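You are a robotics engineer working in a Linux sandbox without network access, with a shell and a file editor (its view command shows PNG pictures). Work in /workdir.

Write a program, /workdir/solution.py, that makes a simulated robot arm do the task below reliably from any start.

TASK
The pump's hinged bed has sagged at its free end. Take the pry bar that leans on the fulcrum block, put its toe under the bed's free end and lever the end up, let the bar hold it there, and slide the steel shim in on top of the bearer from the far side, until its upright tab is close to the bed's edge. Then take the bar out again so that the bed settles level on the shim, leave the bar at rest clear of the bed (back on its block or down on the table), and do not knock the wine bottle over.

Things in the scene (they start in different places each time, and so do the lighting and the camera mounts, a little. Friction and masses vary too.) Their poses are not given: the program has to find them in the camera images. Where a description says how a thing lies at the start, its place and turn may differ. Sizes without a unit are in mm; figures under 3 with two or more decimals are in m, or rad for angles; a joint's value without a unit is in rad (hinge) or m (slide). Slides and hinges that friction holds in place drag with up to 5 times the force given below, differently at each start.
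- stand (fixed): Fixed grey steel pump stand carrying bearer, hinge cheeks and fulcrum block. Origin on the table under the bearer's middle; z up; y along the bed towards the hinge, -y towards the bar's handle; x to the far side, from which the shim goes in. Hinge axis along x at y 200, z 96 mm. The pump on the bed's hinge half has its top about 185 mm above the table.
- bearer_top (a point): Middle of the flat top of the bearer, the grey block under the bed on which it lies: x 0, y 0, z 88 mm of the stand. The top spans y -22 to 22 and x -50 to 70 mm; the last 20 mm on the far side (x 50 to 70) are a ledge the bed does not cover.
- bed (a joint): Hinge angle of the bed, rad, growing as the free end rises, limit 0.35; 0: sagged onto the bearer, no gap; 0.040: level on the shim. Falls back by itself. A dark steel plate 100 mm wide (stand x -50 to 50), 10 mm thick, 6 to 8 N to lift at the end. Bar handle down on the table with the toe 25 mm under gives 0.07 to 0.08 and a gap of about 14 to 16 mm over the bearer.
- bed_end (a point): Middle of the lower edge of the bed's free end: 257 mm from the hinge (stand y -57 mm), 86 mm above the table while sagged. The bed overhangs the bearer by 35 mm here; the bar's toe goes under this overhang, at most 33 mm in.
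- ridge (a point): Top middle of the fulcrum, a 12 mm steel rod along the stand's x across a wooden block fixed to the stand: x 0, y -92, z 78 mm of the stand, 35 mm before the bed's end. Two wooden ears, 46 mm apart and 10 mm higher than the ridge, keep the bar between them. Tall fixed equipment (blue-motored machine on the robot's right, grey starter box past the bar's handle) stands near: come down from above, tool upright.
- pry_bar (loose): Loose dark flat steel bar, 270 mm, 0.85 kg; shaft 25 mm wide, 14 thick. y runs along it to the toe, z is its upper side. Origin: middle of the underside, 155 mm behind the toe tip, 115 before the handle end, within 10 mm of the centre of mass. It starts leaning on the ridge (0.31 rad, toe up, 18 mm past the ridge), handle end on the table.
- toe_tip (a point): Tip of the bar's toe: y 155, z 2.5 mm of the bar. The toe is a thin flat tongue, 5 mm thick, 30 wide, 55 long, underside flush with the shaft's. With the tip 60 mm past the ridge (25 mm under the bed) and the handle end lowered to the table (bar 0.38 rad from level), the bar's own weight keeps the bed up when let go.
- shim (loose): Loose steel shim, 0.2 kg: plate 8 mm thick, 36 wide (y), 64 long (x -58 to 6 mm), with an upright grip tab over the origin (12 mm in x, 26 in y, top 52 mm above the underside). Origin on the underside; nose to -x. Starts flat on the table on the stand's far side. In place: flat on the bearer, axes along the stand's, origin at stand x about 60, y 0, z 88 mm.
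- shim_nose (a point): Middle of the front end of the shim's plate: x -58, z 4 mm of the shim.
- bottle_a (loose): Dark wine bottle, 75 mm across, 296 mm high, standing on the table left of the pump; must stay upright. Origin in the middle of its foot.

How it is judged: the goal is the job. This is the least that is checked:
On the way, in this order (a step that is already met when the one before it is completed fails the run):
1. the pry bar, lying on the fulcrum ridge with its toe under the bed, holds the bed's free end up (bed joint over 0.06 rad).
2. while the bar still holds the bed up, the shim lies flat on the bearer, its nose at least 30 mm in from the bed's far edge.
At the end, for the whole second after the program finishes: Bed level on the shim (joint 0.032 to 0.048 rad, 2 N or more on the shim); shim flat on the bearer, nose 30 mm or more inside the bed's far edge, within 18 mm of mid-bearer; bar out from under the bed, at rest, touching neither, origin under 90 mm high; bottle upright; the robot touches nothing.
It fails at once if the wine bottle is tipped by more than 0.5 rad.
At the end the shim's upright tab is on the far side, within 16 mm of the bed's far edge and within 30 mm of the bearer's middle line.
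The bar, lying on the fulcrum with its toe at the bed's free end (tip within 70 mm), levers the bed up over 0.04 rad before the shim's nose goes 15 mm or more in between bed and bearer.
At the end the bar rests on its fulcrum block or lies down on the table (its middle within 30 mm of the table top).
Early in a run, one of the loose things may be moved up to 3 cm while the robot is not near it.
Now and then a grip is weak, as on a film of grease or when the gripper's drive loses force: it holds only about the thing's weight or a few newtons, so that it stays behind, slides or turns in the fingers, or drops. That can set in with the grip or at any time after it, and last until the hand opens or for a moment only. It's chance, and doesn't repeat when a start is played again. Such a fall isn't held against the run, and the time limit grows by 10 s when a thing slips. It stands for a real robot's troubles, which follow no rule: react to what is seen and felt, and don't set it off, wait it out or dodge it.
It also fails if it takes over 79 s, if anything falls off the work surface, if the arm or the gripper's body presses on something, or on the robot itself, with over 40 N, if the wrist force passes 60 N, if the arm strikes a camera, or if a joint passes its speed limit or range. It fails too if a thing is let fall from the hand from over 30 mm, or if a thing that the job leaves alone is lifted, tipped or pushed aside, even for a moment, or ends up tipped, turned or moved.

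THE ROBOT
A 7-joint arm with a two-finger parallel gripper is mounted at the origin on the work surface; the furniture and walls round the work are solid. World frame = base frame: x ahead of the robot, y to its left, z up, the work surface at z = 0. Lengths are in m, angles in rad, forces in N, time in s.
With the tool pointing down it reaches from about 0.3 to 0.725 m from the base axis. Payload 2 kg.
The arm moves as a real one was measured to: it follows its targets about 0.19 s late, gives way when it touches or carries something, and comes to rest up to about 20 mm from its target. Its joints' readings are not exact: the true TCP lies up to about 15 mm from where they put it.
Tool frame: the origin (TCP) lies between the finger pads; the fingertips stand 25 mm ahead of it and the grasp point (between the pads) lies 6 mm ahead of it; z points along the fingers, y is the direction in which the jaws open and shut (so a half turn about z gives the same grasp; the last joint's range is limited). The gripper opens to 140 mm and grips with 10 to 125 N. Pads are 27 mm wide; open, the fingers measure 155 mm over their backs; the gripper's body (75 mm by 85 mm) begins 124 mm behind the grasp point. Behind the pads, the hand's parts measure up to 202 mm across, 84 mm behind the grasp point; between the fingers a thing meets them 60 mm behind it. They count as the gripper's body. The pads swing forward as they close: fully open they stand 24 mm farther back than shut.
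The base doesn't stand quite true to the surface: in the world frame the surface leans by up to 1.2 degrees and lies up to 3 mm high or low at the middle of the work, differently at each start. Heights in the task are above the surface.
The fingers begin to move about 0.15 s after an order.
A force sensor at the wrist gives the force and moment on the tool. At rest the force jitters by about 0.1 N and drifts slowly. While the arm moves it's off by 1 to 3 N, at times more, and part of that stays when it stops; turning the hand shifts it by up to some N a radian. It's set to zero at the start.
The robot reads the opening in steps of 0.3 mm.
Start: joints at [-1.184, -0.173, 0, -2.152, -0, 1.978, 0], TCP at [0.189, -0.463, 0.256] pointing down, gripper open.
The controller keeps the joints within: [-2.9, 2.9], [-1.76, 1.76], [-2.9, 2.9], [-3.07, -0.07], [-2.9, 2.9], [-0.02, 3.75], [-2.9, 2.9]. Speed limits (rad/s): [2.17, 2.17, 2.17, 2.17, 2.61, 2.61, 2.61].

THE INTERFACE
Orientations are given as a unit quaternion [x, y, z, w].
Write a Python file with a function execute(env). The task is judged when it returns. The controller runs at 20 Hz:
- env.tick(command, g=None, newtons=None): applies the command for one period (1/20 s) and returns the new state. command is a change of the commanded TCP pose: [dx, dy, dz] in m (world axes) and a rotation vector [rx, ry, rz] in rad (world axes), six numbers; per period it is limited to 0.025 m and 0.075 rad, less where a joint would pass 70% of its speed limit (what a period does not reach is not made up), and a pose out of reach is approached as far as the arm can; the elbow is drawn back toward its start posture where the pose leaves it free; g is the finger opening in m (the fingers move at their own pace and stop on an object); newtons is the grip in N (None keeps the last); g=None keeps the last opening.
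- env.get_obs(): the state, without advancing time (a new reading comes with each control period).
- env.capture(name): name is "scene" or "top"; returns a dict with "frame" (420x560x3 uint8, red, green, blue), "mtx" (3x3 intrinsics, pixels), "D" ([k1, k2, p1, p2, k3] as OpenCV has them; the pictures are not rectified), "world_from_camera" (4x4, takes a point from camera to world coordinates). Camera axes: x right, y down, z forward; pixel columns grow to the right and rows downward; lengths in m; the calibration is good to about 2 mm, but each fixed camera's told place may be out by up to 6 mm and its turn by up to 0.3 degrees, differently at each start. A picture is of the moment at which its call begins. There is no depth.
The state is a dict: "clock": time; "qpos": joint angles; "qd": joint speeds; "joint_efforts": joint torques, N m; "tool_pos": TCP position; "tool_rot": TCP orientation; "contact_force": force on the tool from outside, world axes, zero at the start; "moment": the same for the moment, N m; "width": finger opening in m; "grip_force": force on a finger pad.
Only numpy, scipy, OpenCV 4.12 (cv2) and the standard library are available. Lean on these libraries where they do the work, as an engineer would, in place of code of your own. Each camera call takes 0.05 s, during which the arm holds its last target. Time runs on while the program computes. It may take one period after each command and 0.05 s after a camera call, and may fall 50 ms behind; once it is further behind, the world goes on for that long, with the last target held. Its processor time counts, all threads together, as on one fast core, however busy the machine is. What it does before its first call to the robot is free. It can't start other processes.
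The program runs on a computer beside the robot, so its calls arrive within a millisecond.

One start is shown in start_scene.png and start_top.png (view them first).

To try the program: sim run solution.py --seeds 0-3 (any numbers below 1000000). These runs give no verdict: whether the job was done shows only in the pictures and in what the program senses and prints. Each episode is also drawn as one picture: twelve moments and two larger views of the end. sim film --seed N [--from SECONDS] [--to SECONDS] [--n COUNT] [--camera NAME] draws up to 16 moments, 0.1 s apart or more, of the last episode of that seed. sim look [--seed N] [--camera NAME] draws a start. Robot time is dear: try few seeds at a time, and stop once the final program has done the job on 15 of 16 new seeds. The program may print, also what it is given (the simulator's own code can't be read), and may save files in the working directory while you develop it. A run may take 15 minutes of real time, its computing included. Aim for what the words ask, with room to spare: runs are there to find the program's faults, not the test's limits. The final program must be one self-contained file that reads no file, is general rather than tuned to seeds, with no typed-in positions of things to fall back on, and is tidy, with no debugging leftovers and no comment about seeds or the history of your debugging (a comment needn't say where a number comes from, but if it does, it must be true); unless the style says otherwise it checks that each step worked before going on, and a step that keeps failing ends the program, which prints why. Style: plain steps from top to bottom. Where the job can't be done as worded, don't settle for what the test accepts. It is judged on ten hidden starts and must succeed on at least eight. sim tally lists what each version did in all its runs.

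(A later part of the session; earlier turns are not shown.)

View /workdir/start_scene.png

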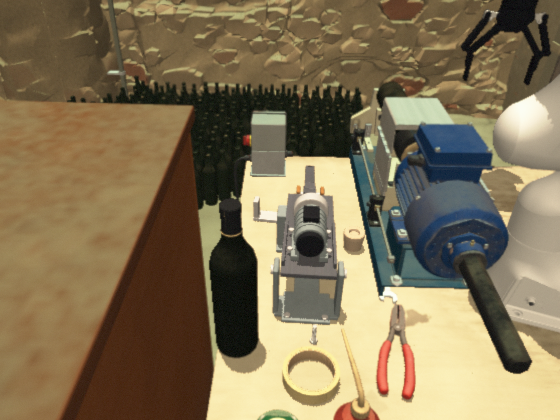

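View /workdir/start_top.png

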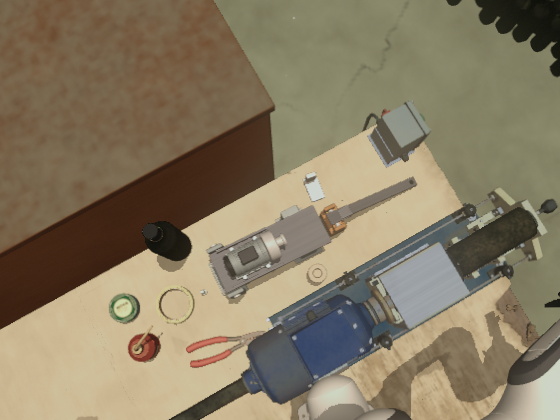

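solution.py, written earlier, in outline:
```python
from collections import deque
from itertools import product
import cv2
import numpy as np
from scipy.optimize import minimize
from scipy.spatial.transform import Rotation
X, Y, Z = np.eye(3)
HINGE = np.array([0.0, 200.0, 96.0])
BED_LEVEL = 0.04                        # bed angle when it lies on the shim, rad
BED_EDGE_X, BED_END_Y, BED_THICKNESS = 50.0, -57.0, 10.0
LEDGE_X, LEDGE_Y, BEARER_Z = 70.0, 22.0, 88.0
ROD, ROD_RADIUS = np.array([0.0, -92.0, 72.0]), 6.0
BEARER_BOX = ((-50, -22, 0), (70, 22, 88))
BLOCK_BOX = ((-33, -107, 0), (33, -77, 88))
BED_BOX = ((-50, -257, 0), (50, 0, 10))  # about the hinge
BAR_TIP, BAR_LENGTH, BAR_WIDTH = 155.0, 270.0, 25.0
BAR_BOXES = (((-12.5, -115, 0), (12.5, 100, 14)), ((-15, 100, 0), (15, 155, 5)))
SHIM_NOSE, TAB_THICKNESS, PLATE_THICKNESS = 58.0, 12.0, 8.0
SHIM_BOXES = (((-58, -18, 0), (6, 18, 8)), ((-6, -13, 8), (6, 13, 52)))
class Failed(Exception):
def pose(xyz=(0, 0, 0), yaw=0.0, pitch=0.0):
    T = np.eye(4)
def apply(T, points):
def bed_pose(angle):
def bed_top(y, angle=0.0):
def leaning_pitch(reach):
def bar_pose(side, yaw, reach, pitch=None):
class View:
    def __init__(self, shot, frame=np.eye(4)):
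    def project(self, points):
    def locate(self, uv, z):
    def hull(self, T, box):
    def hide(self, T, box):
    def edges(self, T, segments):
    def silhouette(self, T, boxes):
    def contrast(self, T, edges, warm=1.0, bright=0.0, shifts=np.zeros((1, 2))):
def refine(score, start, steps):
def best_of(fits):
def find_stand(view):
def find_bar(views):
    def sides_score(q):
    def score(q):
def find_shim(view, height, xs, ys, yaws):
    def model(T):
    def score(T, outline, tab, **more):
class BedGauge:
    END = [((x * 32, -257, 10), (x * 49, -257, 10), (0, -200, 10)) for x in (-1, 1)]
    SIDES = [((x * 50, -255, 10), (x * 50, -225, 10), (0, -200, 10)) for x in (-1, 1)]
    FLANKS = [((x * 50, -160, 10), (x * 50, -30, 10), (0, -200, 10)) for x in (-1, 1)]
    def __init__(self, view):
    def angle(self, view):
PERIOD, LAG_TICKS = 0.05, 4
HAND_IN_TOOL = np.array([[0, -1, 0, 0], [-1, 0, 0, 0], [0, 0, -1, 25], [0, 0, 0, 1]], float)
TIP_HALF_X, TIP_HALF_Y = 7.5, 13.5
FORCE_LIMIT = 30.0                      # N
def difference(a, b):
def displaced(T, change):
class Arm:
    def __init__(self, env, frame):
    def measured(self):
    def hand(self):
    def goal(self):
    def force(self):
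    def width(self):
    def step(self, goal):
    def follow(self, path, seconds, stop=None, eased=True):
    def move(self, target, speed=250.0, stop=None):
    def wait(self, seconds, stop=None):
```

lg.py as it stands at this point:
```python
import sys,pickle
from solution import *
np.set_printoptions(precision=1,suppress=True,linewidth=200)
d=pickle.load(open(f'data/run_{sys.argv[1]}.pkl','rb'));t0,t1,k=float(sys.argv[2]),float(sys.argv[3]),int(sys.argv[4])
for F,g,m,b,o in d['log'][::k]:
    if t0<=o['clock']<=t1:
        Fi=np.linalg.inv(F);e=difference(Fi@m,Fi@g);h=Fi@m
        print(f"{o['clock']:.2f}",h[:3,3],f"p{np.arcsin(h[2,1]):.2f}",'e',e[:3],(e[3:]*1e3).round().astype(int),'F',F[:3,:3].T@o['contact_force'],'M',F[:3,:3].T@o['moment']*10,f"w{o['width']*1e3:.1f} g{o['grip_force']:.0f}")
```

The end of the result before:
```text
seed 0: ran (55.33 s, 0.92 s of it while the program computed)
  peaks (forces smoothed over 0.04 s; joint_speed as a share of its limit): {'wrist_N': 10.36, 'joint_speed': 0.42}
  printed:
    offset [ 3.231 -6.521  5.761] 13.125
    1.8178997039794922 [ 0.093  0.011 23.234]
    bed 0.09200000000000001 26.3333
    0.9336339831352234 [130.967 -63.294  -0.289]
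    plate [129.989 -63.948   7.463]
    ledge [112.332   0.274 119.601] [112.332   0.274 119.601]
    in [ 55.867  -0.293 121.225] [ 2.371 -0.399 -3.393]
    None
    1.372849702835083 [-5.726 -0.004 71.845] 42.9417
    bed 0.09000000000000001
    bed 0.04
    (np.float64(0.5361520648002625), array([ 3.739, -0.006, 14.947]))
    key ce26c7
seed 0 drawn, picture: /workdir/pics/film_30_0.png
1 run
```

View /workdir/pics/film_30_0.png

```bash
cd /workdir; python3 lg.py ce26c7 5 56 5; cat > sh.py <<'E'
import sys,pickle
from solution import *
d=pickle.load(open(f'data/run_{sys.argv[1]}.pkl','rb'));S=find_stand(View(d['shots'][0][2]))
o=[]
for n,t,s in d['shots']:
    v=View(s,S);c=np.round(v.project(np.array([30,-130,60.]) if n=='top' else np.array([30,-60,90.]))).astype(int)
    w,h=(105,75) if n=='top' else (70,50)
    im=cv2.resize(v.rgb[c[1]-h:c[1]+h,c[0]-w:c[0]+w,::-1],(630,450),interpolation=cv2.INTER_CUBIC);cv2.putText(im,f'{t:.1f}',(5,20),0,.7,(0,0,255),2);o.append(im)
o=o[int(sys.argv[2]):][:12]
while len(o)%3:o.append(o[0]*0)
cv2.imwrite('pics/shots.png',np.vstack([np.hstack(o[i:i+3]) for i in range(0,len(o),3)]))
E
python3 sh.py ce26c7 2
```

View /workdir/pics/shots.png

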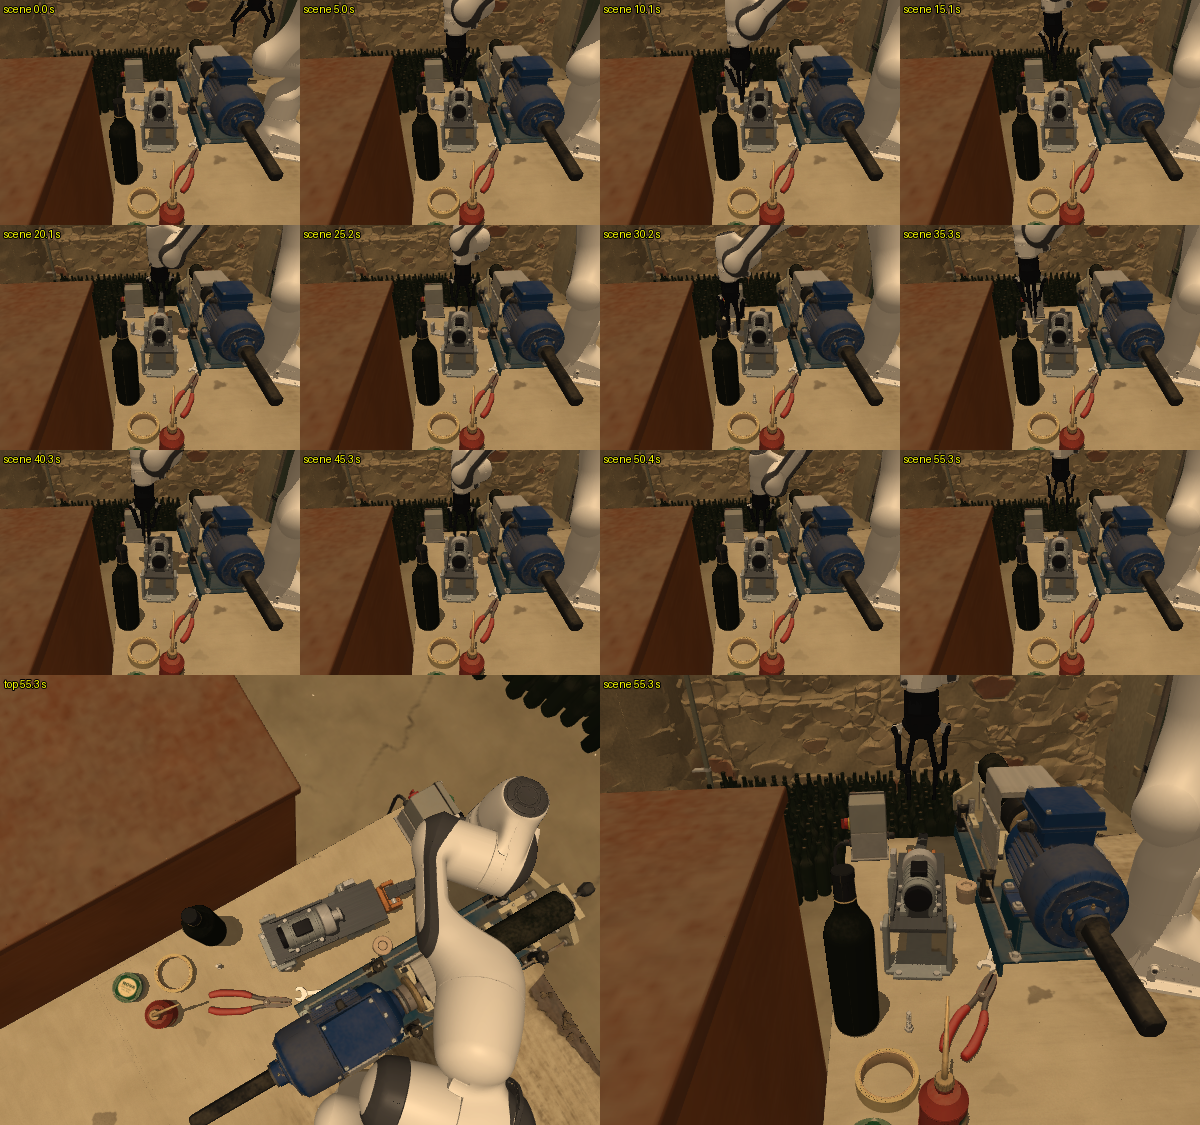

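```text
5.03 [ 17.2 -25.3 120.7] p-0.01 e [ 2.2 -1.3 -2.3] [-6 -9  0] F [-0.4  0.4 -0.5] M [ 0.2 -0.4 -0. ] w0.0 g0
5.28 [ 17.7 -25.5 122.1] p-0.01 e [ 2.7 -1.5 -0.9] [ -7 -12   0] F [-0.5  0.  -0.1] M [ 0.2 -0.5  0. ] w0.0 g0
5.53 [ 16.1 -24.8 122.2] p-0.00 e [ 1.1 -0.8  0.6] [-5 -7  0] F [-0.3 -0.2 -0.2] M [ 0.2 -0.5 -0. ] w0.0 g0
5.78 [ 15.1 -24.7 122.1] p-0.01 e [ 0.1 -0.7  8. ] [-5 -4  0] F [-0.1  0.   0.3] M [ 0.2 -0.7  0. ] w0.0 g0
6.03 [ 12.3 -23.3 116.4] p0.00 e [-2.7  0.7  9.7] [ 0  7 -1] F [0.1 0.6 0.2] M [ 0.2 -1.   0. ] w0.0 g0
6.28 [ 10.3 -22.3 106.4] p0.01 e [-4.7  1.7  7.1] [ 7 16 -1] F [-0.2  0.3 -0.1] M [ 0.  -1.2  0. ] w0.0 g0
6.53 [ 11.3 -22.7  97.7] p0.01 e [-0.   0.   0.2] [0 0 1] F [-1.6  1.   2.2] M [3.  4.4 0.3] w-0.0 g1
6.78 [ 12.6 -23.4 100.7] p0.00 e [  1.2  -0.7 -11.3] [4 8 0] F [-0.9 -0.  -0.4] M [-0.1 -0.1  0. ] w-0.0 g0
7.03 [ 27.1 -19.1 111.2] p-0.01 e [-19.   -4.9  -0.8] [ -6 -10  -1] F [-1.5 -0.6 -0.2] M [-0.1  1.2 -0. ] w0.0 g0
7.28 [ 72.7  -3.1 121.1] p-0.01 e [-24.   -1.4   9.1] [-12 -18   2] F [0.7 0.5 0.1] M [ 0.9 -1.7  0.1] w-0.0 g0
7.53 [102.8   6.  110. ] p0.00 e [-0.7  6.  10.9] [ 3 -2  2] F [1.  0.6 0.5] M [ 0.3 -2.1  0. ] w-0.0 g0
7.78 [100.5   3.6  80.4] p0.01 e [-3.   3.6  1.4] [14 29 -2] F [ 0.1  0.4 -1. ] M [-0.1 -1.4 -0.1] w-0.0 g0
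8.03 [103.2  -0.2  72.6] p0.01 e [-0.3 -0.2 -6.4] [11 24 -5] F [-0.1  0.1 -0.2] M [-0.1 -1.4 -0. ] w-0.0 g0
8.28 [107.9  -0.9  73.7] p0.01 e [ 4.4 -0.9 -5.3] [ 6 13 -3] F [-0.1  0.2 -0.1] M [ 0.1 -1.   0. ] w-0.0 g0
8.53 [110.5  -1.8  75.9] p0.00 e [ 7.  -1.8 -3.1] [ 1  5 -2] F [-0.1  0.3 -0.3] M [ 0.1 -1.1 -0. ] w-0.0 g0
8.78 [109.2  -2.7  79.1] p-0.00 e [ 5.7 -2.7  0.1] [-4  1 -2] F [ 0.5 -0.1 -0.3] M [ 0.2 -0.8 -0. ] w-0.0 g0
9.03 [106.   -2.6  80.1] p-0.01 e [ 2.5 -2.6  1.1] [-7  1 -3] F [-0.4 -0.   0. ] M [ 0.3 -0.7  0. ] w-0.0 g0
9.28 [102.6  -2.1  79.2] p-0.01 e [ 2.1 -2.1  0.2] [-8  2 -3] F [0.1 0.4 0.4] M [ 0.4 -1.   0. ] w-0.0 g0
9.53 [95.3 -2.4 78.2] p-0.01 e [ 2.2 -2.4 -0.8] [-10   4  -6] F [ 0.2  0.  -0.5] M [ 0.4 -1.   0. ] w-0.0 g0
9.78 [86.9 -2.3 78.8] p-0.01 e [ 1.2 -2.3 -0.2] [-10   4  -4] F [-0.2 -0.1 -0.1] M [ 0.3 -0.8 -0.1] w-0.0 g0
10.03 [80.9 -1.2 79.6] p-0.00 e [ 2.7 -1.2  0.6] [-4 -3 -1] F [ 2.1 -0.2 -1.5] M [-0.9 -9.   0.1] w-0.0 g1
10.28 [77.6 -1.  79.7] p-0.00 e [0.1 0.  0.1] [ 0 -6  1] F [ 1.1 -0.6 -1.1] M [-1.5 -5.3  0.1] w-0.0 g1
10.53 [78.9  0.5 80.3] p-0.00 e [-8.6  0.5  1.3] [ -4 -21   6] F [-0.3  0.8 -0.2] M [ 1.1 -0.2  0.2] w-0.0 g0
10.78 [ 82.5 -10.9  83.5] p-0.01 e [-5.  19.8  4.5] [ -6 -23   1] F [-0.8  1.   0.5] M [ 1.6 -0.3  0.1] w-0.0 g0
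11.03 [ 82.9 -52.4  82.4] p-0.01 e [-4.6  9.1  3.4] [ -6 -11  -6] F [ 0.2 -1.5  0.4] M [-1.5 -1.   0. ] w-0.0 g0
11.28 [ 77.1 -66.6  76.2] p-0.00 e [ 8.1 -5.1 -2.8] [-1  6 -3] F [-0.9  0.1 -0.4] M [-0.2 -0.4 -0. ] w-0.0 g0
11.53 [ 75.8 -66.5  75.9] p0.00 e [ 6.8 -5.  -3.1] [1 9 2] F [-0.4  0.1 -0.4] M [-0.  -0.8  0. ] w-0.0 g0
11.78 [ 74.6 -65.9  75.6] p0.00 e [ 5.6 -4.4 -3.4] [ 1 10  2] F [ 0.1 -0.1 -0.1] M [-0.  -1.  -0.1] w-0.0 g0
12.03 [ 71.8 -64.1  77.9] p0.00 e [ 2.8 -2.6 -1.1] [3 8 0] F [-0.2 -0.4 -0.6] M [-0.1 -0.9 -0. ] w-0.0 g0
12.28 [ 67.9 -61.8  80.3] p0.00 e [-1.1 -1.8  1.3] [3 7 0] F [-0.3  0.4 -0.2] M [-0.1 -0.8 -0. ] w-0.0 g0
12.53 [ 65.  -54.7  80.4] p0.01 e [-4.  -2.1  1.4] [6 9 7] F [ 0.   0.4 -0.2] M [-0.1 -0.9 -0.1] w-0.0 g0
12.78 [ 66.6 -45.8  79.6] p0.01 e [-2.4 -0.7  0.6] [ 6  4 19] F [ 0.1  0.5 -0.3] M [ 0.1 -0.9  0. ] w-0.0 g0
13.03 [ 67.7 -35.5  79.2] p0.00 e [-0.1 -0.1  0. ] [-1 -2 -5] F [-0.7 -3.4 -0.6] M [-10.6   0.8   0.2] w0.0 g1
13.28 [ 67.4 -36.2  79.2] p0.00 e [-0.4  9.3  0. ] [-1 -3 -6] F [-0.3 -0.1 -0.7] M [ 0.1 -0.4 -0.1] w0.0 g0
13.53 [ 69.6 -39.9  90.9] p-0.00 e [  1.8   5.6 -23.2] [-3 -9 -4] F [-0.2  0.9 -1.7] M [ 0.3 -0.4  0.1] w0.0 g0
13.78 [ 72.9 -43.9 143.2] p-0.00 e [  5.1   1.6 -14.9] [ -3 -14  -2] F [-0.2 -0.   2.3] M [-0.1 -0.7  0. ] w0.0 g0
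14.03 [ 70.9 -41.1 170.1] p-0.00 e [ -4.1 -12.5   3.8] [ -3 -13   9] F [-1.1 -0.9 -0.1] M [-1.2  0.3  0. ] w0.0 g0
14.28 [ 78.7 -14.1 175.3] p0.00 e [-6.3 -9.1  0.3] [ 1 -1 24] F [ 0.1  1.  -0. ] M [ 1.5 -1.1  0. ] w0.0 g0
14.57 [ 82.9  -3.  177.4] p0.00 e [-1.4  3.7  2.5] [ 2  0 12] F [0.1 0.8 0.1] M [ 1.2 -1.1 -0. ] w0.0 g0
14.82 [ 74.2 -26.2 176.2] p0.00 e [ 9.3 28.4  4.7] [  3   2 -15] F [0.3 2.4 0.3] M [ 2. -2.  0.] w0.0 g0
15.07 [  38.9 -103.7  169.4] p0.01 e [ 6.4 30.9  3.7] [  8  11 -26] F [-0.4  0.3  0.5] M [-0.6 -0.6 -0.1] w0.0 g0
15.32 [   2.6 -184.2  162.4] p0.00 e [-3.1 16.7  1.4] [  4  13 -17] F [-1.4 -0.6 -0.7] M [-1.8  0.3  0. ] w0.0 g0
15.68 [  -8.8 -219.7  157.3] p0.00 e [-8.8 -4.7 -2.7] [ 0 10 -2] F [ 0.8  0.  -0.4] M [ 0.1 -1.   0.1] w0.0 g0
15.93 [  -0.5 -219.1  155.8] p-0.00 e [-0.8 -3.2 10.7] [-2  2  8] F [0.3 0.5 1.3] M [ 0.2 -0.7  0.1] w35.0 g0
16.18 [   5.5 -220.9  117.8] p-0.00 e [ 4.2 -1.8 24.6] [-4 -4  3] F [-0.1 -0.3 -0. ] M [-0.  -0.8 -0. ] w51.8 g0
16.43 [   2.4 -220.6   72.1] p0.00 e [ 0.8 -0.7 -1.3] [ 4 10  2] F [-0.7 -0.4 -0.3] M [-0.1 -0.8 -0. ] w51.8 g0
16.68 [   2.8 -221.4   51. ] p0.00 e [ 1.2 -1.5 11.2] [0 0 0] F [-0.7  0.6  0.2] M [ 0.1 -0.5  0. ] w51.8 g0
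16.93 [   0.6 -219.1   23.3] p0.00 e [-0.9  0.8  0.1] [1 0 1] F [-0.  -0.4 -1.1] M [ 0.1 -0.2 -0. ] w51.8 g0
17.18 [   1.2 -218.9   17.3] p0.00 e [-0.4  1.  -6. ] [ 2 -1  1] F [-0.2  0.2  0.2] M [ 0.  -0.6  0. ] w51.8 g0
17.43 [   1.6 -219.    17.3] p0.00 e [ 0.1  0.9 -6. ] [ 3 -3  0] F [-0.3 -0.1 -0.2] M [ 0.1 -0.4 -0.1] w51.8 g0
17.68 [   2.6 -219.3   18. ] p0.00 e [ 1.1  0.6 -5.3] [ 3 -5  0] F [-0.7  0.4 -0.5] M [ 0.  -0.2 -0. ] w51.8 g0
17.93 [   4.3 -220.2   20.3] p0.00 e [ 2.7 -0.3 -3. ] [ 1 -9  0] F [0.  0.5 0. ] M [ 0.1 -0.3  0. ] w51.8 g0
18.18 [   5.4 -220.8   22.7] p-0.00 e [ 3.9 -0.9 -0.6] [ -1 -13   0] F [ 0.   0.1 -0.3] M [ 0.1 -0.3  0. ] w51.8 g0
18.43 [   5.7 -221.1   23.4] p-0.00 e [ 4.1 -1.1  0.2] [ -2 -14   1] F [-7.3  0.3  5.4] M [-0.  23.8  0.2] w29.8 g3
18.68 [  -1.2 -221.6   23.9] p0.00 e [-2.7 -1.7  0.7] [1 1 6] F [-0.3 -1.4 -2. ] M [-6.9  0.4 -0.1] w21.7 g81
18.93 [  -1.1 -221.5   24. ] p0.00 e [-2.7 -1.6  0.7] [1 1 6] F [-0.6 -2.5 -2. ] M [-9.   1.6  0.2] w21.7 g81
19.18 [  -1.1 -221.6   24. ] p-0.00 e [-2.7  0.4 -1.3] [8 4 6] F [-1.  -1.9 -1.4] M [-4.7  0.6  1.5] w21.7 g81
19.43 [  -1.1 -222.3   24.7] p-0.02 e [-2.5  2.1 -7.9] [42 19  7] F [-2.5 -0.5 -2.8] M [7.  5.7 2.1] w21.7 g81
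19.68 [  -0.4 -225.5   35. ] p-0.10 e [-1.4  1.8 -9.1] [48 30  7] F [-3.5  0.4 -1.6] M [12.6  7.8  3.2] w21.7 g81
19.93 [  -0.  -228.4   51.3] p-0.22 e [-0.7  1.  -6.1] [30 33  2] F [-3.5  0.7 -1.5] M [16.9  7.9  2. ] w21.7 g81
20.18 [  -0.1 -229.1   66.5] p-0.32 e [-0.5  1.  -3.3] [14 24 -6] F [-3.1  0.7 -1.8] M [20.2  7.4  1. ] w21.7 g81
20.43 [  -0.2 -228.6   76.9] p-0.40 e [-0.3  1.4 -1.6] [ 4  7 -9] F [-2.3  0.7 -2.4] M [22.1  6.4  0.5] w21.7 g81
20.68 [  -0.4 -228.1   81.3] p-0.43 e [-0.4  1.8  0.3] [-7 -8 -9] F [-1.8 -0.3 -3.5] M [19.8  5.2  0.2] w21.7 g81
20.93 [  -0.3 -228.1   81.5] p-0.43 e [-0.3  1.8  0.5] [-7 -9 -9] F [-1.8 -0.1 -3.8] M [20.4  5.2  0.2] w21.7 g81
21.18 [  -0.3 -228.1   81.5] p-0.43 e [-0.3 -2.7  0.9] [-7 -9 -9] F [-1.7 -0.5 -3.5] M [18.   4.9  0.2] w21.7 g81
21.43 [   0.4 -227.    81.4] p-0.43 e [  0.4 -12.4   1.9] [-7 -9 -7] F [-1.1 -3.4 -3.4] M [ 9.2  2.6 -0.1] w21.7 g81
21.68 [   5.  -215.8   80.1] p-0.42 e [  5.  -13.7   1.9] [-3 -9  9] F [-0.2 -3.3 -3.4] M [8.  0.6 0.1] w21.7 g81
21.93 [   7.6 -200.8   78.3] p-0.42 e [ 7.6 -8.6  1.1] [  2 -13  12] F [-0.3 -3.6 -2.2] M [6.5 0.2 0. ] w21.7 g81
22.18 [   7.3 -190.6   77.2] p-0.42 e [ 7.3 -1.3  0.3] [  5 -11   5] F [ 0.2 -3.2 -3.5] M [ 7.5 -1.3  0. ] w21.7 g81
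22.43 [   6.4 -187.4   77. ] p-0.42 e [6.4 1.9 0.1] [ 4 -8 -1] F [ 1.3 -2.4 -3.1] M [ 9.  -4.4  0.3] w21.7 g81
22.68 [   6.1 -187.4   77. ] p-0.42 e [6.1 2.  1.9] [-14  -7  -2] F [ 1.7 -2.5 -3.1] M [ 8.8 -5.7  1. ] w21.7 g81
22.93 [   3.1 -185.3   74.5] p-0.39 e [3.1 4.1 4.1] [-35  -8 -13] F [ 1.6  0.1 -5.9] M [13.9 -6.9  0.4] w21.7 g81
23.18 [  -5.1 -181.    66.6] p-0.31 e [-5.1  8.1  3.1] [-26  -3 -12] F [ 1.4  0.3 -5.8] M [12.3 -8.4 -0.1] w21.7 g81
23.43 [  -7.5 -180.3   59.3] p-0.22 e [-7.5  7.7  3.8] [-22  -1  -7] F [ 1.8  2.  -4.1] M [10.9 -7.8 -1.6] w21.7 g81
23.68 [  -8.  -179.4   50.7] p-0.13 e [-8.   6.8  3.5] [-19   7  -1] F [ 0.2  4.6 -2.1] M [15.8 -6.1 -1.7] w21.7 g81
23.93 [  -8.5 -177.7   42.6] p-0.04 e [-8.5  6.2  2.9] [-13  12   4] F [ 0.8  5.3 -1.5] M [18.1 -3.6 -1.4] w21.7 g81
24.18 [  -9.  -175.7   35.6] p0.03 e [-9.   5.8  2. ] [-4 14  8] F [-0.6  6.2  0.3] M [19.7 -0.6 -0.3] w21.7 g81
24.43 [  -9.1 -175.    31.9] p0.08 e [-9.1  4.8  2.1] [ 4 12  9] F [-2.7  8.2  3.4] M [18.9  6.6  0.4] w21.7 g81
24.68 [  -9.3 -174.9   31.7] p0.10 e [-0.1  0.  -0.1] [2 0 0] F [-1.3  8.6  3. ] M [14.9  2.3 -0.9] w21.7 g81
24.93 [ -10.3 -180.1   32.3] p0.10 e [-1.  -5.2  0.5] [ 1 -3  0] F [-0.   0.3 -0.1] M [-2.4 -0.6  0.1] w51.8 g0
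25.18 [ -11.5 -186.5   34.2] p0.09 e [ -2.3 -11.6   2.4] [-3 -8 -4] F [-0.4  0.2 -0.5] M [-1.7 -0.2  0. ] w51.8 g0
25.43 [  -6.1 -187.1   42.4] p0.08 e [  3.2 -12.2 -26.8] [ 17 -12   5] F [-0.3  0.5 -2. ] M [-1.9 -0.3  0.1] w51.8 g0
25.68 [  -1.2 -188.1  101.8] p0.04 e [  8.  -13.2 -32.8] [25 -9 17] F [-1.2  0.5  0.8] M [-0.9 -0.6  0. ] w51.8 g0
25.93 [  -1.6 -181.6  161.9] p-0.00 e [ 7.2 -5.   1.9] [ -4 -14  10] F [-0.1  0.9  2. ] M [ 1.3 -0.4 -0. ] w51.8 g0
26.18 [  -3.9 -190.2  168.2] p-0.01 e [-2.4 18.5  8.2] [-14  -8   4] F [-0.6  0.5 -0. ] M [ 0.6 -0.1  0.1] w51.8 g0
26.89 [   0.5 -215.2  158.9] p-0.00 e [ 0.5 -0.2 -1.1] [ -2   9 -22] F [-0.2  0.2 -0.2] M [ 0.1 -0.7 -0. ] w51.8 g0
27.14 [   4.  -211.4  159.3] p-0.00 e [-12.5 -15.6  -0.7] [-2  8 14] F [-1.4 -2.  -0.2] M [-2.   1.1  0.1] w39.9 g0
27.39 [  44.5 -165.   160.2] p-0.00 e [-21.  -25.9   0.2] [ 0  3 53] F [-0.3  0.2 -0.8] M [-0.2 -0.6  0. ] w39.9 g0
27.64 [102.5 -93.6 161.4] p0.01 e [-11.9 -11.2   1.4] [ 6 -4 49] F [0.8 1.5 0.6] M [ 1.5 -1.9 -0.1] w39.9 g0
27.89 [134.5 -56.5 159.4] p0.01 e [3.6 6.8 1.2] [ 6 -1  8] F [1.4 0.8 0.8] M [ 1.2 -2.6  0. ] w39.9 g0
28.14 [134.1 -59.8 137.4] p0.00 e [ 3.1  3.5 23.4] [  9  16 -18] F [ 1.4 -0.1  0.1] M [-0.3 -1.8 -0. ] w39.9 g0
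28.39 [133.2 -65.1  81.6] p0.00 e [ 2.2 -1.8 11.8] [  8  17 -21] F [ 0.6 -0.3 -1.8] M [-0.3 -1.6 -0. ] w39.9 g0
28.64 [131.8 -64.6  58.2] p0.00 e [ 0.9 -1.3 -9.8] [  5  13 -18] F [ 0.5 -0.2 -0.4] M [-0.1 -1.5  0. ] w39.9 g0
28.89 [135.6 -64.2  60.9] p-0.00 e [ 4.6 -0.9 -7.1] [ -1   0 -14] F [ 0.4 -0.2  0. ] M [ 0.2 -1.3 -0. ] w39.9 g0
29.14 [133.3 -64.3  64.5] p-0.00 e [ 2.3 -1.  -3.5] [-5 -2 -4] F [ 0.5 -0.6  0. ] M [ 0.1 -0.9 -0.1] w39.9 g0
29.39 [131.  -65.3  67. ] p-0.01 e [ 0.1 -2.   0.4] [-8 -3  2] F [ 0.3 -0.  -0. ] M [ 0.1 -1.2 -0. ] w39.9 g0
29.64 [126.5 -63.7  55.7] p-0.01 e [-4.5 -0.4 20.1] [-8 -2  4] F [ 0.4  0.  -0.3] M [ 0.3 -1.  -0. ] w39.9 g0
29.89 [123.8 -61.5  24.8] p-0.00 e [-7.2  1.8  6.8] [-3  4  4] F [ 0.5  0.2 -1.4] M [ 0.3 -1.2  0.1] w39.9 g0
30.14 [124.3 -61.8  15.4] p-0.00 e [-6.7  1.5 -0.2] [-2  4  4] F [ 0.5 -0.2  0.3] M [ 0.1 -1.3  0. ] w39.9 g0
30.39 [126.1 -62.6  13.4] p-0.00 e [-4.9  0.7  4. ] [-5  0  4] F [ 0.7 -0.2 -0.2] M [ 0.2 -1.2 -0.1] w39.9 g0
30.64 [127.8 -63.2   7.5] p-0.00 e [-3.2  0.1  4.2] [-5  0  4] F [ 0.4 -0.2  0.7] M [-0.1 -1.4  0.1] w39.9 g0
30.89 [130.  -64.    7.6] p-0.00 e [ 0.5 -0.2  0. ] [ 0 -1 -1] F [-2.7  1.1  4. ] M [ 4.4  9.7 -0.1] w40.2 g2
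31.14 [135.9 -66.2  13. ] p-0.01 e [  5.1  -2.9 -16.7] [ -9 -13   2] F [ 0.7 -0.2  0.3] M [ 0.2 -1.3 -0. ] w39.9 g0
31.39 [139.  -67.2  25.2] p-0.00 e [ 8.  -3.9 -6.3] [ -9 -14  -1] F [ 0.3 -0.   0.2] M [ 0.3 -1.   0. ] w39.9 g0
31.64 [136.  -65.6  27.8] p-0.00 e [ 5.1 -2.3 -3.7] [-3 -4 -2] F [ 0.1 -0.  -0. ] M [ 0.1 -1.1 -0. ] w39.9 g0
31.89 [134.1 -64.7  29.5] p-0.00 e [ 3.2 -1.5 -1.9] [ 0  2 -1] F [ 0.6 -0.2 -0.2] M [ 0.  -1.2 -0. ] w39.9 g0
32.14 [134.  -64.5  32.2] p0.00 e [ 3.  -1.2  0.7] [1 2 0] F [ 0.3 -0.3  0.2] M [ 0.  -1.2 -0. ] w39.9 g0
32.39 [134.2 -64.5  33.2] p0.00 e [ 3.2 -1.2  1.7] [0 1 0] F [ 0.6 -0.   0.1] M [ 0.1 -1.4 -0.1] w39.9 g0
32.64 [131.9 -63.6  32. ] p0.00 e [ 0.9 -0.3  0.6] [2 4 0] F [ 0.1 -0.7  0.3] M [-0.1 -1.2 -0. ] w39.9 g0
32.89 [130.  -62.8  32.2] p0.00 e [-1.   0.5  0.8] [2 5 0] F [ 1.  -0.4  2.2] M [-1.1 -5.7 -0. ] w9.1 g61
33.14 [129.1 -62.4  31.9] p0.00 e [-1.8  0.9  0.4] [3 6 0] F [ 0.7 -0.2 -0.3] M [-0.8 -4.1 -0. ] w9.1 g61
33.39 [129.2 -62.4  31.9] p0.00 e [-1.8  0.9 -0.1] [ 3  6 -5] F [ 0.1  0.2 -0.9] M [-0.8 -1.6 -0.2] w9.1 g61
33.64 [130.2 -62.9  34.7] p0.00 e [-0.8  0.4 -9.7] [  1   2 -70] F [ 0.7 -0.  -2.5] M [ 0.2 -1.3 -0. ] w9.1 g61
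33.89 [134.1 -64.6  47.8] p-0.01 e [ 3.2 -1.4 -5.4] [ -6 -13 -25] F [-0.  -0.6 -1.8] M [-0.  -1.3  0.1] w9.1 g61
34.14 [128.8 -63.2  72.4] p-0.00 e [ -2.2   0.1 -22.4] [-4 -2 13] F [-0.  -0.2 -2.9] M [ 0.4 -0.7  0.1] w9.1 g61
34.39 [129.1 -64.1 127.6] p-0.01 e [-1.9 -0.8 -8.7] [-6 -2 14] F [-0.6  0.1 -0.6] M [ 0.  -1.2  0. ] w9.1 g61
34.64 [129.1 -56.3 149.3] p-0.00 e [  3.  -15.3  11.3] [ 0 -7 18] F [ 0.1 -1.1 -1. ] M [-2.4 -1.6  0. ] w9.1 g61
34.89 [124.4 -13.9 141.9] p0.01 e [  7.  -12.1   3.9] [13 14 21] F [ 0.5  2.6 -2.1] M [ 1.9 -2.  -0.1] w9.1 g61
35.14 [115.    9.9 137. ] p0.01 e [2.  9.9 7. ] [13 20 11] F [-0.  -0.2 -2.3] M [-0.  -1.3 -0. ] w9.1 g61
35.39 [109.8   7.9 130.2] p0.01 e [-3.2  7.9  0.2] [ 8 10 -2] F [-0.1  0.1 -2.2] M [-0.3 -1.3  0. ] w9.1 g61
35.64 [110.4   4.5 128.6] p0.00 e [-2.6  4.5 -1.4] [ 4  0 -8] F [ 0.2  0.  -2. ] M [-0.  -1.1  0. ] w9.1 g61
35.89 [111.    1.9 129.3] p0.00 e [-2.   1.9 -0.7] [  3  -4 -11] F [-0.4  0.3 -1.7] M [-0. -1.  0.] w9.1 g61
36.14 [110.7   1.  129.3] p0.00 e [-2.3  1.  -0.7] [  2  -4 -13] F [-0.2  0.3 -1.7] M [ 0.  -1.2  0. ] w9.1 g61
36.39 [110.8   1.2 129.3] p0.00 e [-2.2  1.2 -0.7] [  2  -4 -13] F [-0.3  0.1 -1.7] M [ 0. -1.  0.] w9.1 g61
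36.64 [111.6   1.7 129.9] p0.00 e [-1.4  1.7  0.6] [ 2 -5 -9] F [-0.1  0.2 -1.9] M [ 0.1 -1.2  0.1] w9.1 g61
36.89 [111.7   1.4 130. ] p0.00 e [-1.3  1.4  4.5] [ 1 -5 -3] F [-0.1  0.3 -1.5] M [ 0.1 -1.1  0. ] w9.1 g61
37.14 [110.8   0.9 127.4] p0.00 e [-2.2  0.9  5.5] [ 1 -1  0] F [-0.3  0.1 -1.3] M [ 0. -1. -0.] w9.1 g61
37.39 [111.6   0.3 120.6] p0.00 e [-1.4  0.3  2.4] [1 2 1] F [-0.9  0.4  4.4] M [ 2.9  5.8 -0.5] w9.1 g61
37.64 [112.4   0.2 119.7] p0.00 e [-0.6  0.2 -0.9] [0 2 2] F [-2.4  0.6  2.1] M [ 3.1  9.4 -0.6] w9.1 g61
37.89 [112.5   0.1 119.8] p-0.00 e [-0.5  0.1 -0.8] [0 2 2] F [-1.9  0.8  1.7] M [ 3.4  7.9 -0.5] w9.1 g61
38.14 [112.5  -0.  119.8] p-0.00 e [ 3.2 -0.  -0.8] [0 2 2] F [-2.   1.6  1.6] M [ 6.   6.7 -0.9] w9.1 g61
38.39 [111.7  -1.2 120. ] p-0.00 e [11.8 -1.2 -0.6] [-1  2  0] F [ 1.1  0.4 -0.5] M [ 1.7 -4.  -0.2] w9.1 g61
38.64 [101.7  -4.6 120. ] p-0.00 e [14.2 -4.6 -0.6] [-2  3  0] F [ 0.7  0.8 -1.6] M [ 0.2 -3.1  0. ] w9.1 g61
38.89 [ 85.   -5.  119.9] p-0.00 e [10.1 -5.  -0.7] [-3  6  0] F [ 0.2 -0.2 -1.5] M [-0.  -2.2 -0. ] w9.1 g61
39.14 [ 69.7  -3.2 120. ] p-0.00 e [ 4.9 -3.2 -0.6] [-3  6  2] F [-0.   0.7 -2. ] M [ 0.4 -1.3  0.1] w9.1 g61
39.39 [ 58.7  -1.  120.2] p-0.00 e [-1.  -1.  -0.4] [-4  4  2] F [-0.   0.6 -1.9] M [ 0.3 -1.   0.1] w9.1 g61
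39.64 [ 55.5  -0.1 121.1] p-0.01 e [-4.  -0.1  0.5] [-6  0  2] F [ 0.3  0.6 -1.9] M [ 0.4 -1.1  0. ] w9.1 g61
39.89 [ 55.9  -0.3 121.2] p-0.01 e [-3.6 -0.3  0.6] [-6 -1  2] F [ 0.   0.5 -1.7] M [ 0.4 -1.2  0. ] w9.1 g61
40.14 [ 56.4  -0.5 121.4] p-0.01 e [-3.1 -0.5  4. ] [-7 -2  2] F [ 0.1  0.3 -1.9] M [ 0.2 -1.1  0. ] w9.1 g61
40.39 [ 57.    0.1 120.2] p-0.00 e [-2.5  0.1  3.6] [-4 -3  1] F [-1.3  0.7 -0. ] M [0.7 3.4 0.1] w9.1 g61
40.64 [ 57.8   0.3 119.5] p-0.00 e [-1.7  0.3  2.9] [-2 -5  0] F [0.2 0.6 0.3] M [ 0.3 -0.8  0.1] w32.1 g0
40.89 [ 58.    0.5 116.9] p-0.00 e [-1.5  0.5  0.3] [-1 -4  0] F [-0.2  0.9 -0. ] M [ 0.4 -0.5  0. ] w32.1 g0
41.14 [ 63.   -1.2 121.6] p-0.00 e [  3.5  -1.2 -16.7] [ -3 -11   0] F [-0.   0.4 -1.1] M [ 0.1 -0.6 -0. ] w32.1 g0
41.39 [ 68.9  -3.2 149. ] p-0.00 e [  7.9  -3.  -11.8] [ -3 -11   0] F [-0.1  0.4  0.4] M [ 0.5  0.  -0. ] w32.1 g0
41.64 [ 77.3  -6.1 171.4] p-0.00 e [-6.3 -1.4 -2.7] [ -4 -13   0] F [-0.3  0.1  0.6] M [ 0.1 -0.7 -0.1] w32.1 g0
41.94 [ 85.5  -8.2 179.5] p-0.00 e [ 0.5 -3.2  4.5] [-1 -5  1] F [ 0.1 -0.1  0. ] M [ 0.3 -0.9  0. ] w32.1 g0
42.19 [ 81.8 -18.5 174.2] p0.00 e [11.3 22.5  1.8] [2 4 2] F [ 1.9  2.2 -0.2] M [ 2.7 -2.3  0. ] w32.1 g0
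42.44 [ 50.6 -86.6 169. ] p0.01 e [11.5 31.7  2.1] [ 7 13 -4] F [-0.6  0.1  0.6] M [-0.1 -1.1  0. ] w32.1 g0
42.69 [   8.4 -169.8  164.3] p0.01 e [-1.4 21.2  2.5] [ 8 15 -8] F [-0.1 -0.9  0.6] M [-1.8  0.2  0. ] w32.1 g0
42.94 [  -8.8 -214.7  159.4] p0.01 e [-8.8  0.3 -0.6] [ 8  8 -3] F [-1.  -0.5 -0.5] M [-1.5  0.1 -0. ] w32.1 g0
43.36 [  -1.8 -216.   157.6] p0.00 e [-1.4 -4.3  3. ] [ 3  3 11] F [-0.   0.2  1. ] M [-0.6 -0.5  0. ] w51.2 g0
43.61 [   3.  -203.1  134.3] p0.00 e [  6.8 -15.7  19.9] [ 0 -4 25] F [ 0.1 -0.3  0.2] M [-0.4 -0.8  0. ] w51.8 g0
43.86 [  -1.5 -175.8   89.4] p0.01 e [ 4.5 -5.1  2.4] [ 8  4 17] F [-0.6  1.1 -1.1] M [ 1.  -0.5  0.1] w51.8 g0
44.11 [  -4.3 -168.2   71.1] p0.00 e [1.7 2.6 7.8] [ 2 -2  3] F [-0.  -0.2  0.7] M [ 0.  -0.6 -0. ] w51.8 g0
44.36 [  -7.5 -167.7   42.5] p-0.00 e [-1.5  3.1  9.2] [-4 -3 -1] F [-0.9  0.6 -1.2] M [ 0.4 -0.2  0. ] w51.8 g0
44.61 [  -9.2 -168.1   25.2] p-0.00 e [-3.2  2.7 -6.8] [-2  4 -2] F [-0.2  0.1 -0.1] M [ 0.1 -0.6  0. ] w51.8 g0
44.86 [  -7.8 -170.1   26.3] p-0.00 e [-1.8  0.6 -5.7] [-3  0 -4] F [-0.4  0.1  0.1] M [ 0.1 -0.5 -0. ] w51.8 g0
45.11 [  -4.4 -172.4   29. ] p-0.01 e [ 1.6 -1.6 -3. ] [-6 -6 -5] F [-0.4 -0.  -0.3] M [ 0.2 -0.4 -0. ] w51.8 g0
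45.36 [  -2.5 -173.2   30.3] p-0.01 e [ 3.5 -2.4 -1.7] [ -7 -10  -5] F [-0.3  0.2 -0.1] M [ 0.3 -0.3  0. ] w51.8 g0
45.61 [  -2.5 -172.7   30.5] p-0.01 e [ 3.5 -2.  -1.5] [-5 -9 -5] F [-0.6  0.  -0.4] M [ 0.3 -0.3  0. ] w51.8 g0
45.86 [  -4.  -171.3   30.6] p0.00 e [ 2.1 -0.6 -1.4] [ 0 -4 -5] F [-0.1  0.4 -0.1] M [ 0.2 -0.6  0. ] w51.8 g0
46.11 [  -8.5 -171.    31.1] p0.01 e [-2.5 -0.2 -0.8] [ 7  6 -4] F [-0.3 -0.7 -2.8] M [-4.7 -1.   0.2] w22.0 g80
46.36 [  -8.5 -170.9   31.1] p0.01 e [-2.5 -0.1 -0.9] [ 7  6 -1] F [-1.9 -1.2 -1.6] M [-5.3  3.2  3.4] w22.0 g80
46.61 [  -8.5 -170.8   31.1] p0.01 e [-2.5  0.1 -0.1] [ 8  6 -1] F [-2.5 -2.3 -1.6] M [-7.8  5.2  3.6] w22.0 g80
46.86 [  -8.  -171.2   31.3] p0.00 e [-2.5  1.  -2.3] [32  9  7] F [-2.6  0.1 -1.2] M [2.  7.6 1. ] w22.0 g80
47.11 [  -7.2 -172.9   32.7] p-0.05 e [-2.8  1.4 -5.9] [41 18  9] F [-4.2 -0.4 -0.8] M [4.  8.5 3.3] w22.0 g79
47.36 [  -5.  -177.6   40.3] p-0.15 e [-2.  -0.9 -4.8] [24 20 12] F [-4.2 -0.7 -2.2] M [ 4.9 10.6  2.5] w22.0 g79
47.61 [  -4.4 -179.3   48.5] p-0.24 e [-2.7 -0.7 -3.3] [11 16 -2] F [-4.7 -1.2 -3.1] M [ 8.1 11.3  0.5] w22.0 g79
47.86 [  -3.4 -179.9   54.9] p-0.31 e [-2.9 -0.3 -2.2] [  5   6 -13] F [-2.9 -1.3 -3.9] M [ 9.7  9.  -0.4] w22.0 g79
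48.11 [  -0.7 -179.4   58.5] p-0.34 e [-0.7  0.6 -1.3] [ -2  -4 -12] F [-2.5 -1.6 -5.4] M [10.8  6.6 -0.5] w22.0 g78
48.36 [   0.8 -178.9   59. ] p-0.35 e [ 0.8  1.1 -0.9] [ -5  -8 -10] F [-2.9 -1.3 -5.1] M [12.1  6.7 -0.6] w22.0 g78
48.61 [   0.8 -178.9   59. ] p-0.35 e [ 0.8  3.3 -0.8] [ -5  -8 -10] F [-2.9 -1.2 -5.3] M [12.3  6.7 -0.6] w22.0 g78
48.86 [   1.1 -179.3   59.2] p-0.35 e [ 1.1 13.6  0.1] [-5 -8 -5] F [ 0.1  1.2 -8.1] M [19.4 -1.7  0.3] w22.0 g78
49.11 [  -0.6 -190.7   59.6] p-0.35 e [-0.6 17.3  1.3] [-3 -7  1] F [-0.2 -0.2 -8.7] M [17.1 -0.6 -0.1] w22.0 g78
49.36 [  -1.3 -210.8   58.3] p-0.34 e [-1.3 11.2  0.9] [ 0 -2  0] F [ 0.1  0.2 -8.7] M [16.1 -1.2 -0. ] w22.0 g78
49.61 [   1.3 -224.8   56. ] p-0.34 e [ 1.3  4.8 -1. ] [1 1 0] F [ 0.5  0.  -8.6] M [15.9 -1.6  0.1] w22.0 g78
49.86 [   3.  -230.1   55. ] p-0.34 e [ 3.  -0.3 -1.9] [1 2 1] F [ 0.1 -0.  -9. ] M [16.3 -1.7  0.1] w22.0 g78
50.11 [   2.7 -230.8   55.1] p-0.34 e [ 2.7 -1.1 -1.3] [-1  2  1] F [ 0.2 -0.1 -8.8] M [16.3 -1.6  0.1] w22.0 g78
50.36 [   1.3 -230.2   54.1] p-0.32 e [ 1.3 -0.8  0.5] [-7 -1  0] F [ 0.2 -0.  -8.9] M [15.5 -1.5  0.1] w22.0 g78
50.61 [  -0.9 -229.1   52. ] p-0.29 e [-0.9 -0.4  3.2] [-12  -6   0] F [-0.2  0.7 -8.6] M [14.2 -0.6  0. ] w22.0 g78
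50.86 [  -0.3 -229.3   46.7] p-0.26 e [-0.3 -1.8  3.9] [-18 -13   2] F [-0.3  0.8 -8.5] M [11.9 -0.7  0.1] w22.0 g78
51.11 [   0.5 -228.    38.3] p-0.21 e [ 0.5 -2.   2. ] [-18  -8   2] F [-0.5  0.  -9.2] M [ 9.6 -0.7  0. ] w22.0 g78
51.36 [   0.7 -225.7   31.1] p-0.16 e [ 0.7 -1.6  1.1] [-14   0   1] F [ 0.3  0.1 -9. ] M [ 7.2 -1.2 -0. ] w22.0 g78
51.61 [   0.7 -224.2   25.7] p-0.11 e [ 0.7 -1.9  1. ] [-11   3   1] F [-0.   0.6 -7.1] M [ 4.1 -0.  -0.3] w22.0 g78
51.86 [   0.7 -224.6   26.5] p-0.08 e [ 0.7 -3.8  5.7] [-12   1  -2] F [-1.1  0.4 -4.5] M [ 0.6  2.9 -1.3] w22.0 g78
52.11 [   0.4 -224.7   27.2] p-0.07 e [ 0.4 -4.7  8.2] [-10  -2  -2] F [-2.1  0.7 -2.4] M [-3.4  6.  -2.1] w22.0 g79
52.36 [   0.3 -224.6   27. ] p-0.07 e [ 0.3 -4.5  8.1] [-7 -3 -2] F [-2.4 -0.  -1.6] M [-7.3  7.2 -2.5] w22.0 g79
52.61 [   2.  -222.3   26.1] p-0.06 e [ 2.  -2.2  7.1] [-2 -6  2] F [ 0.1 -0.2 -0.2] M [ 1.3 -0.7  0.1] w51.5 g0
52.86 [   5.3 -217.8   24.5] p-0.05 e [5.3 2.2 5.6] [ 5 -8  7] F [ 0.3 -0.2 -0.2] M [ 1.1 -0.4 -0. ] w51.8 g0
53.11 [   3.8 -217.5   27.1] p-0.05 e [  3.8   2.6 -16.6] [2 1 5] F [-0.5  0.7 -1.5] M [ 1.4 -0.5  0.1] w51.8 g0
53.36 [   4.3 -223.1   75.1] p-0.02 e [  4.3  -3.1 -35.2] [-4  9 -3] F [ 0.1  0.4 -0.7] M [ 0.3 -0.8  0.1] w51.8 g0
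53.61 [   2.6 -224.9  148. ] p-0.01 e [  2.6  -4.8 -10.2] [-10  -4  -4] F [-0.3  0.1  1.7] M [ 0.  -0.4  0. ] w51.8 g0
53.86 [  -0.6 -219.1  168.7] p-0.00 e [-0.6 -4.1  8.7] [-2 -6 -2] F [-0.2  0.1  0. ] M [ 0.1 -0.4  0. ] w51.8 g0
```

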